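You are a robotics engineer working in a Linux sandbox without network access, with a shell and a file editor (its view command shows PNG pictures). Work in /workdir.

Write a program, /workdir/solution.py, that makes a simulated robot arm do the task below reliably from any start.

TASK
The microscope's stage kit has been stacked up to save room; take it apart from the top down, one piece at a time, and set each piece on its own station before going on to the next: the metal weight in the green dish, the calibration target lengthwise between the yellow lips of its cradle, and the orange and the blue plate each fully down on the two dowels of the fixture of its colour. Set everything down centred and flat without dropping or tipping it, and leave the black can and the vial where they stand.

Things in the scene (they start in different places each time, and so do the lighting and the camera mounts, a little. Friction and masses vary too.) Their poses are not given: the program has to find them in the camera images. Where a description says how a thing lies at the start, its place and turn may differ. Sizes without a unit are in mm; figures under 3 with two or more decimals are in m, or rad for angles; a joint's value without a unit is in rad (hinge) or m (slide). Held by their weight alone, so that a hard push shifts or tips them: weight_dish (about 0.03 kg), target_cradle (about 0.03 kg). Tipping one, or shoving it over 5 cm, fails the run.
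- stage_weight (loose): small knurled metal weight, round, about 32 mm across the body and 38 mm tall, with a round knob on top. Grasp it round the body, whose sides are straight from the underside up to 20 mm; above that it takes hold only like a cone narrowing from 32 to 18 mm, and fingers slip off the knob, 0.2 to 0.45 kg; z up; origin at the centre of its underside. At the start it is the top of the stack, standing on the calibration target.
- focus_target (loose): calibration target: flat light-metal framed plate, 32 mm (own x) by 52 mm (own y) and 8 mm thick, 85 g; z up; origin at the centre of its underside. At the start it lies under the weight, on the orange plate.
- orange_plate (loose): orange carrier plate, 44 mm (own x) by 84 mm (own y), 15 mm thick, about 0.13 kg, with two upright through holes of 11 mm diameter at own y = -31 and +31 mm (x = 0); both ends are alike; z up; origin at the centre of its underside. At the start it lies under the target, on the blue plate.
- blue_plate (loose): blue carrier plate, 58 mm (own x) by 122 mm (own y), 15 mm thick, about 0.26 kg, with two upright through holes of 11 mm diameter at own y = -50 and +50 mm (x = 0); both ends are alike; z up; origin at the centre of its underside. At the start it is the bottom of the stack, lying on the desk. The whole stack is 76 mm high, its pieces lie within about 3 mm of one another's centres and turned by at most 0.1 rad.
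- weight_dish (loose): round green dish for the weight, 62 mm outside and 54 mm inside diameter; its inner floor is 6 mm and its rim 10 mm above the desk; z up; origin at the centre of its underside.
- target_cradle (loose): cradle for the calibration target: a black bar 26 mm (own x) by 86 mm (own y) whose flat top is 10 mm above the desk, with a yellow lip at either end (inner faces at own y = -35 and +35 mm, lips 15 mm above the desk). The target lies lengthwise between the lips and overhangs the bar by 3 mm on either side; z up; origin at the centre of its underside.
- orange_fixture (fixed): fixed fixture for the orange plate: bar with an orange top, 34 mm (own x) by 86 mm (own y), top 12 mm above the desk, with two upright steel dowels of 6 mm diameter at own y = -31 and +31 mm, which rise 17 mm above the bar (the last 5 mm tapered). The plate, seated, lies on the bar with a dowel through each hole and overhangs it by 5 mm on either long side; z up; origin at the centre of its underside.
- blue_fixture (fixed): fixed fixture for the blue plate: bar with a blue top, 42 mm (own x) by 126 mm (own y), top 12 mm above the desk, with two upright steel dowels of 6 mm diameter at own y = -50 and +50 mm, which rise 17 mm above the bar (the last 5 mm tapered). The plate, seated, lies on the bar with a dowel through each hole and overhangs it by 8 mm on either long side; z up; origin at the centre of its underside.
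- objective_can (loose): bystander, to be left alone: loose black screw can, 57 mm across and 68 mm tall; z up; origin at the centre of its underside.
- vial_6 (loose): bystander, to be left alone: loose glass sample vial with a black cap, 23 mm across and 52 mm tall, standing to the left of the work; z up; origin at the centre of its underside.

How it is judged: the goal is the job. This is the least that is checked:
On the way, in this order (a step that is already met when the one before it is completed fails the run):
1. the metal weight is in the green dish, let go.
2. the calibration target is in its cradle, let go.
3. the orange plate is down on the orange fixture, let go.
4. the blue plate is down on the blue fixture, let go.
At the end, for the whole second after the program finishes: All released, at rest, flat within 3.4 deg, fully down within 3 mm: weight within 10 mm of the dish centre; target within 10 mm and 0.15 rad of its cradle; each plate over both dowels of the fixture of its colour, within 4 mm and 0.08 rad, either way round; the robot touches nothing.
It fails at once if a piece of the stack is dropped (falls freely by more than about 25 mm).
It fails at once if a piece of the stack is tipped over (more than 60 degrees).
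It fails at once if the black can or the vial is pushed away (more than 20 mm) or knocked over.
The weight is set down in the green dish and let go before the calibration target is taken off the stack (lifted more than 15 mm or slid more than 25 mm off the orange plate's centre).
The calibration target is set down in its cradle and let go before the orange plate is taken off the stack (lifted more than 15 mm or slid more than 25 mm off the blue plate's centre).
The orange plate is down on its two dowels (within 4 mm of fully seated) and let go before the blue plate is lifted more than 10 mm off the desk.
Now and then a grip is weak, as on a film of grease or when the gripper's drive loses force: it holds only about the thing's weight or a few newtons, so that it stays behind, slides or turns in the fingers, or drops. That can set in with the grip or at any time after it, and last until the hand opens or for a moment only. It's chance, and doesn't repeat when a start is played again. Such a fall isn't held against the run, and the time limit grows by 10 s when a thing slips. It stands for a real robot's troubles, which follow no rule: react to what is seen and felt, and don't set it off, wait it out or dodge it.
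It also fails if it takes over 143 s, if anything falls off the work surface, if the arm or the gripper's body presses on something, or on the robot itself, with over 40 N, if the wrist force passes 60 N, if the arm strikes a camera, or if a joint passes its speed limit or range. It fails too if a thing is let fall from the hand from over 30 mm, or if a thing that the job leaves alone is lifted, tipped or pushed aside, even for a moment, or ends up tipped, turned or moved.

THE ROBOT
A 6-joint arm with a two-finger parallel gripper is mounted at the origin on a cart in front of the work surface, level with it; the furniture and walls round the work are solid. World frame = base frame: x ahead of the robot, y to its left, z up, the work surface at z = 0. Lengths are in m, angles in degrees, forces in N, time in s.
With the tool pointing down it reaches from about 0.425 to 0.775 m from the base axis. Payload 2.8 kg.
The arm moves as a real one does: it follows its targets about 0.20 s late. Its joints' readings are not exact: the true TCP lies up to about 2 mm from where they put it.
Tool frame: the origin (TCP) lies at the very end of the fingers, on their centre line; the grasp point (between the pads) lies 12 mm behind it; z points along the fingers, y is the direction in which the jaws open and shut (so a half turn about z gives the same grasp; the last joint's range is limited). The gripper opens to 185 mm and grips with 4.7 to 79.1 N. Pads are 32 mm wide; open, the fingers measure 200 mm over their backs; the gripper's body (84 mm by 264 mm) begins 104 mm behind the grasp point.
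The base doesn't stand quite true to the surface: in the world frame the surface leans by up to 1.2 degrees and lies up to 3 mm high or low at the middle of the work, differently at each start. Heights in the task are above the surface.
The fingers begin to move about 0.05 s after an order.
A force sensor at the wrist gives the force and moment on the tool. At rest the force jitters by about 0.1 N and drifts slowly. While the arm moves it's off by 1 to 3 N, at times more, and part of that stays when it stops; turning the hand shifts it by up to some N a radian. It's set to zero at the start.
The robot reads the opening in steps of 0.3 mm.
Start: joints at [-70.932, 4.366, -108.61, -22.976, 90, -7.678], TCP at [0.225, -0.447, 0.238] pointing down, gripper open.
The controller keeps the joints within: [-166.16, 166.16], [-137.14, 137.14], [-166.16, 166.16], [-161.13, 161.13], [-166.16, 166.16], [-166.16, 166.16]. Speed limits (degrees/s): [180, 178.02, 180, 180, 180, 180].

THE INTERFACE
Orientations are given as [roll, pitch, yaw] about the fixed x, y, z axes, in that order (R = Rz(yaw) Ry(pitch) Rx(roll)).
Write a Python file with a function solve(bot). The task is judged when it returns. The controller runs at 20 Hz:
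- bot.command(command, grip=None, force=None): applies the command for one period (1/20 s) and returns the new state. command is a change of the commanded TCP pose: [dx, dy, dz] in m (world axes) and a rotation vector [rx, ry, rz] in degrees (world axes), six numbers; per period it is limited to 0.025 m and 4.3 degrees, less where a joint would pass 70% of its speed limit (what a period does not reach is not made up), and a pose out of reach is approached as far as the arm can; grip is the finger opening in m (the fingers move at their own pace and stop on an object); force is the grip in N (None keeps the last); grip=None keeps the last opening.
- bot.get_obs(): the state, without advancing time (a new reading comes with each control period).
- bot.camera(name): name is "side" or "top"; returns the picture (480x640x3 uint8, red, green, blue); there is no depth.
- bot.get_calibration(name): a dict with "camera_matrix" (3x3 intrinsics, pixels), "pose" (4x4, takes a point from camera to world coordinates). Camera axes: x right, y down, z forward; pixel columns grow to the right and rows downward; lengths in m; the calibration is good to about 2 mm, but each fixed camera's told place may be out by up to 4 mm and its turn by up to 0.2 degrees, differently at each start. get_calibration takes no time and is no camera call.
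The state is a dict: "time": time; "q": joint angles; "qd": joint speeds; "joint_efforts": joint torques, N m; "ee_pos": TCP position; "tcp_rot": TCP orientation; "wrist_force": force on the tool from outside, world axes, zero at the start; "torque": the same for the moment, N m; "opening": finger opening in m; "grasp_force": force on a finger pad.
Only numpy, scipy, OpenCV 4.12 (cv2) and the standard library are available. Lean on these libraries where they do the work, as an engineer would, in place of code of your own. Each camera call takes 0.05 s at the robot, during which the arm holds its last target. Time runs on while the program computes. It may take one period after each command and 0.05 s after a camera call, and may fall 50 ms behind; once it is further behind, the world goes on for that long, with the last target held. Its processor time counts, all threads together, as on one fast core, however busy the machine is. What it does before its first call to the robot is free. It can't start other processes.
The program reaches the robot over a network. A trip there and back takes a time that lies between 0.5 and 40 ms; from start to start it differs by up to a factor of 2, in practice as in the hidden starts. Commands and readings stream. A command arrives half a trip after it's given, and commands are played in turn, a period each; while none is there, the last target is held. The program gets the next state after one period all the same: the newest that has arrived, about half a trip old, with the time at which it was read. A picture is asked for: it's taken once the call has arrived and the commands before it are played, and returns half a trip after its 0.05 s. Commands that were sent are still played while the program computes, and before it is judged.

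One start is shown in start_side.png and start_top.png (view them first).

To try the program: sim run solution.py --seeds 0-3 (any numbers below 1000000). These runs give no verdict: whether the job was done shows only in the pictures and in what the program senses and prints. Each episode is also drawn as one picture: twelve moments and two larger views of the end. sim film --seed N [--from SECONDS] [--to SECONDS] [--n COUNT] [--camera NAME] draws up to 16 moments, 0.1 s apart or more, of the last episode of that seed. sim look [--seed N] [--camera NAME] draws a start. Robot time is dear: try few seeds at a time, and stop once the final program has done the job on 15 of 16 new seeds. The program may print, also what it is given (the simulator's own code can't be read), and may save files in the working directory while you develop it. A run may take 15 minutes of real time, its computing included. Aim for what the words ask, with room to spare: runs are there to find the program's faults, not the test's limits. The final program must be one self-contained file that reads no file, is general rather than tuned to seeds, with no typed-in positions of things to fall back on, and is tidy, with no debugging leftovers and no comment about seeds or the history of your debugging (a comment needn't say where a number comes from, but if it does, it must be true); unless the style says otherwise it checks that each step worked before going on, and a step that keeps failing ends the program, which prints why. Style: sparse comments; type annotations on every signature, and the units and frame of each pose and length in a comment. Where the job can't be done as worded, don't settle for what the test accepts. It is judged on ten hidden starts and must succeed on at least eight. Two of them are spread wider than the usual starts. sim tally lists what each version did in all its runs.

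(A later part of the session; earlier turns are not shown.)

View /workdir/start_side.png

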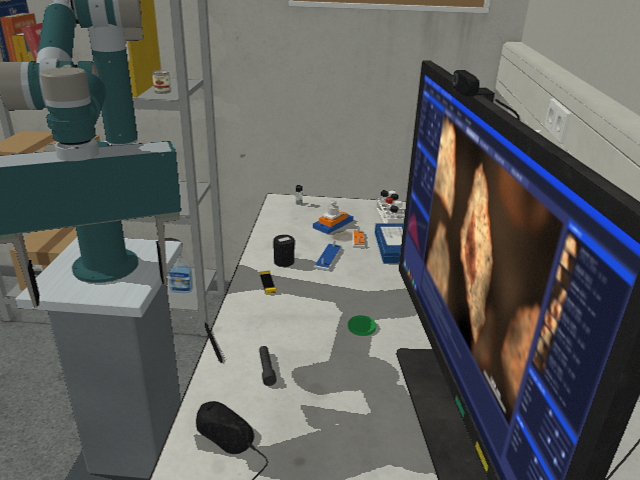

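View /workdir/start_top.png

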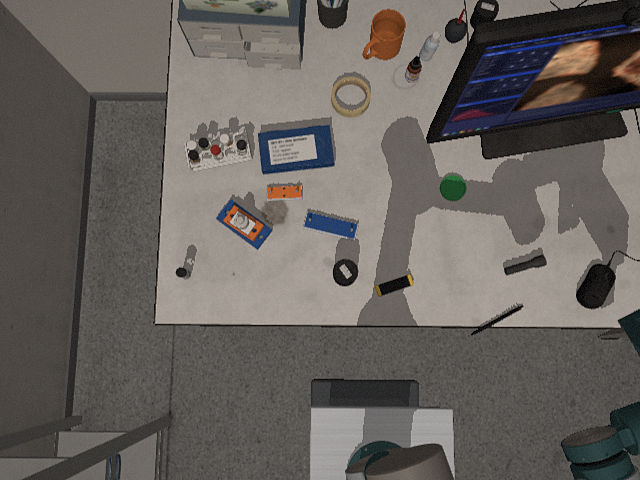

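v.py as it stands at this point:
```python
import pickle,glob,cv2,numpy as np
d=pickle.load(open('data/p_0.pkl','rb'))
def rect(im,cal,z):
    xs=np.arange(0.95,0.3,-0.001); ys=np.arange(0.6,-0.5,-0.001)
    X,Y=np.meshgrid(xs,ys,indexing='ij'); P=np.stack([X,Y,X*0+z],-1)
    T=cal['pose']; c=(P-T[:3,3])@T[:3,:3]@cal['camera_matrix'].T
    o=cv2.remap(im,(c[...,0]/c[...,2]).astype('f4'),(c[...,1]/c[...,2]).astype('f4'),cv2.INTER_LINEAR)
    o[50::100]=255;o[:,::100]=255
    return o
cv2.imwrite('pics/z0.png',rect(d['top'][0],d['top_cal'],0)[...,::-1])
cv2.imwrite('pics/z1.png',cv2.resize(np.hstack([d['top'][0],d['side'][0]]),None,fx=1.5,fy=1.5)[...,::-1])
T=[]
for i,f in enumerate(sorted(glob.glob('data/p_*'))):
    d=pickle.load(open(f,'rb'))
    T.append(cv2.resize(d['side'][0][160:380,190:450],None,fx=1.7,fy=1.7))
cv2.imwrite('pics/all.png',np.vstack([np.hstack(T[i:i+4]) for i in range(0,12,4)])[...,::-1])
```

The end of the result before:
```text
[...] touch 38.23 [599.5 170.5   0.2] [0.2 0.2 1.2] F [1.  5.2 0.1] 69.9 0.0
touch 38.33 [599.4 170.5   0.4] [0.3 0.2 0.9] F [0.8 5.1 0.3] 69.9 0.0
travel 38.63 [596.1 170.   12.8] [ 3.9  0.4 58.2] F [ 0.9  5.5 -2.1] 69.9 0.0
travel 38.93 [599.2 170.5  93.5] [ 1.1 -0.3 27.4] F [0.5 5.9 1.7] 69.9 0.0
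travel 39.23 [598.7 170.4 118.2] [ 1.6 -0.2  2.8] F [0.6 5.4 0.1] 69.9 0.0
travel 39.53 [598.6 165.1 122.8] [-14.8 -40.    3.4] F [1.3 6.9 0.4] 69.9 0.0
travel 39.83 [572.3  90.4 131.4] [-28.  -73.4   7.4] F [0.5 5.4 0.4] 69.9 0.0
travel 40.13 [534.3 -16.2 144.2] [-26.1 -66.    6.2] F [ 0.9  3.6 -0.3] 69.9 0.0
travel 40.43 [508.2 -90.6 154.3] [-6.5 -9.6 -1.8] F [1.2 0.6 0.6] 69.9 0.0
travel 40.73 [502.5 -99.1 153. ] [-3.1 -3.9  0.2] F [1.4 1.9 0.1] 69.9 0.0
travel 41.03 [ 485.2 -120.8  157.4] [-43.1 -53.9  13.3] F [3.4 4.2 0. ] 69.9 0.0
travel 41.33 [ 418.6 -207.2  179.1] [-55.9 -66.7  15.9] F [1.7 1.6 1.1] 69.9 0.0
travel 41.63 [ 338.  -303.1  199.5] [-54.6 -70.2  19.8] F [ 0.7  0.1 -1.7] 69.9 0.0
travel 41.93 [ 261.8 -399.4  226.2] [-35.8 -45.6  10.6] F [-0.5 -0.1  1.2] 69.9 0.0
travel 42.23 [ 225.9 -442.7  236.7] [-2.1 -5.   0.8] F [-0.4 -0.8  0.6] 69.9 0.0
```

```bash
cd /workdir; cat > v.py <<'E'
import pickle,cv2,numpy as np
L,p,c=pickle.load(open('data/exp.pkl','rb'))
a=np.mean(p['end'],0);b=np.mean(p['start'],0)
f=lambda x:cv2.resize(x[160:260,280:410].clip(0,255).astype('u1'),None,fx=7,fy=7,interpolation=cv2.INTER_NEAREST)
s=cv2.resize(p['side'][195:295,270:400],None,fx=7,fy=7,interpolation=cv2.INTER_NEAREST)
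cv2.imwrite('pics/z0.png',np.vstack([np.hstack([f(a),f(128+2*(a-b))]),np.hstack([f(b),s])])[...,::-1])
E
python3 v.py
```

View /workdir/pics/z0.png

View /workdir/pics/film_13_1.png

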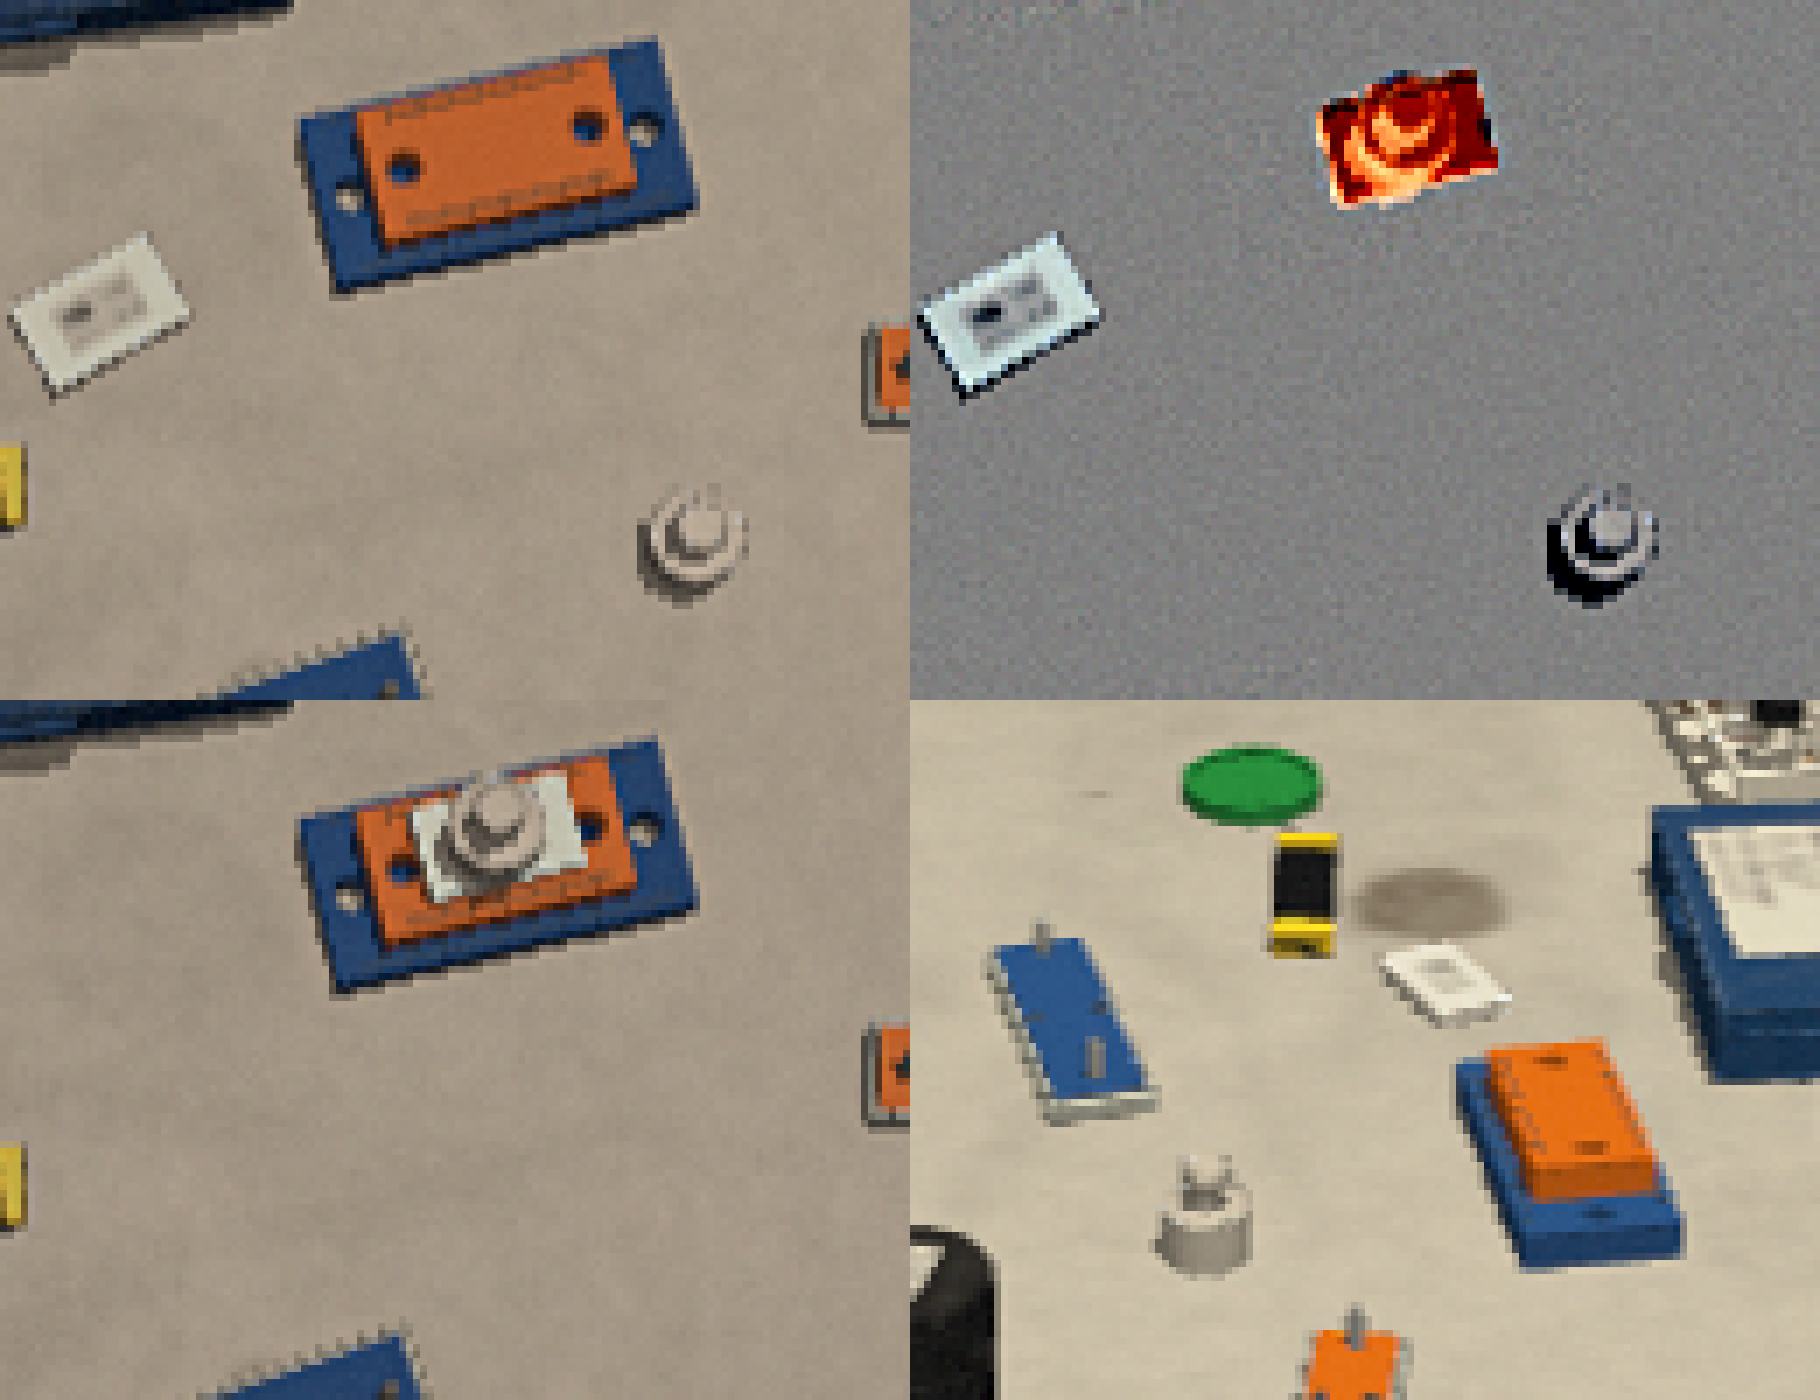

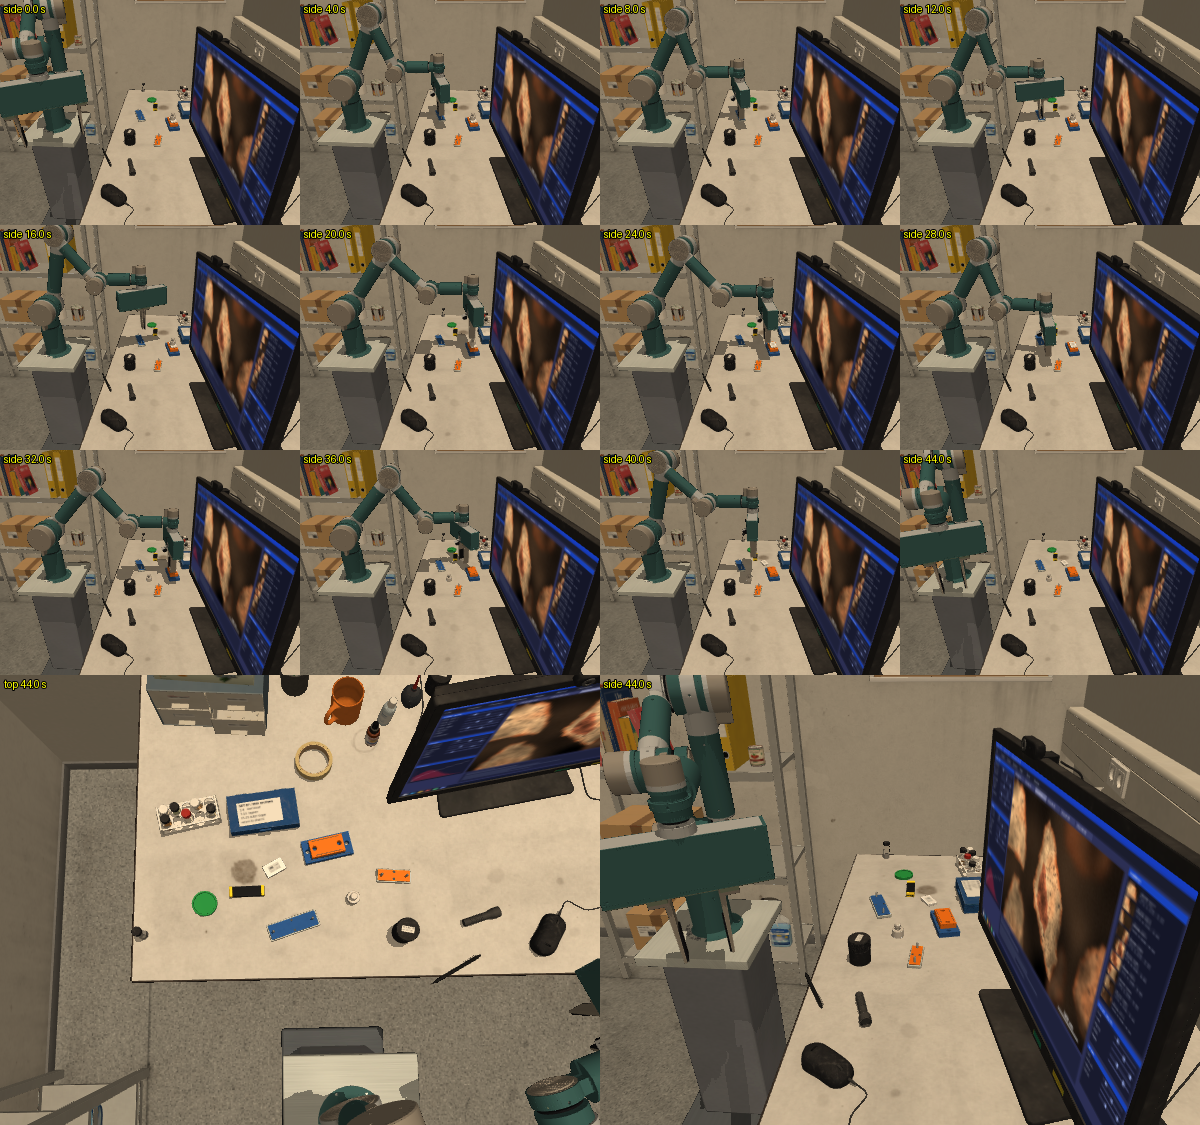

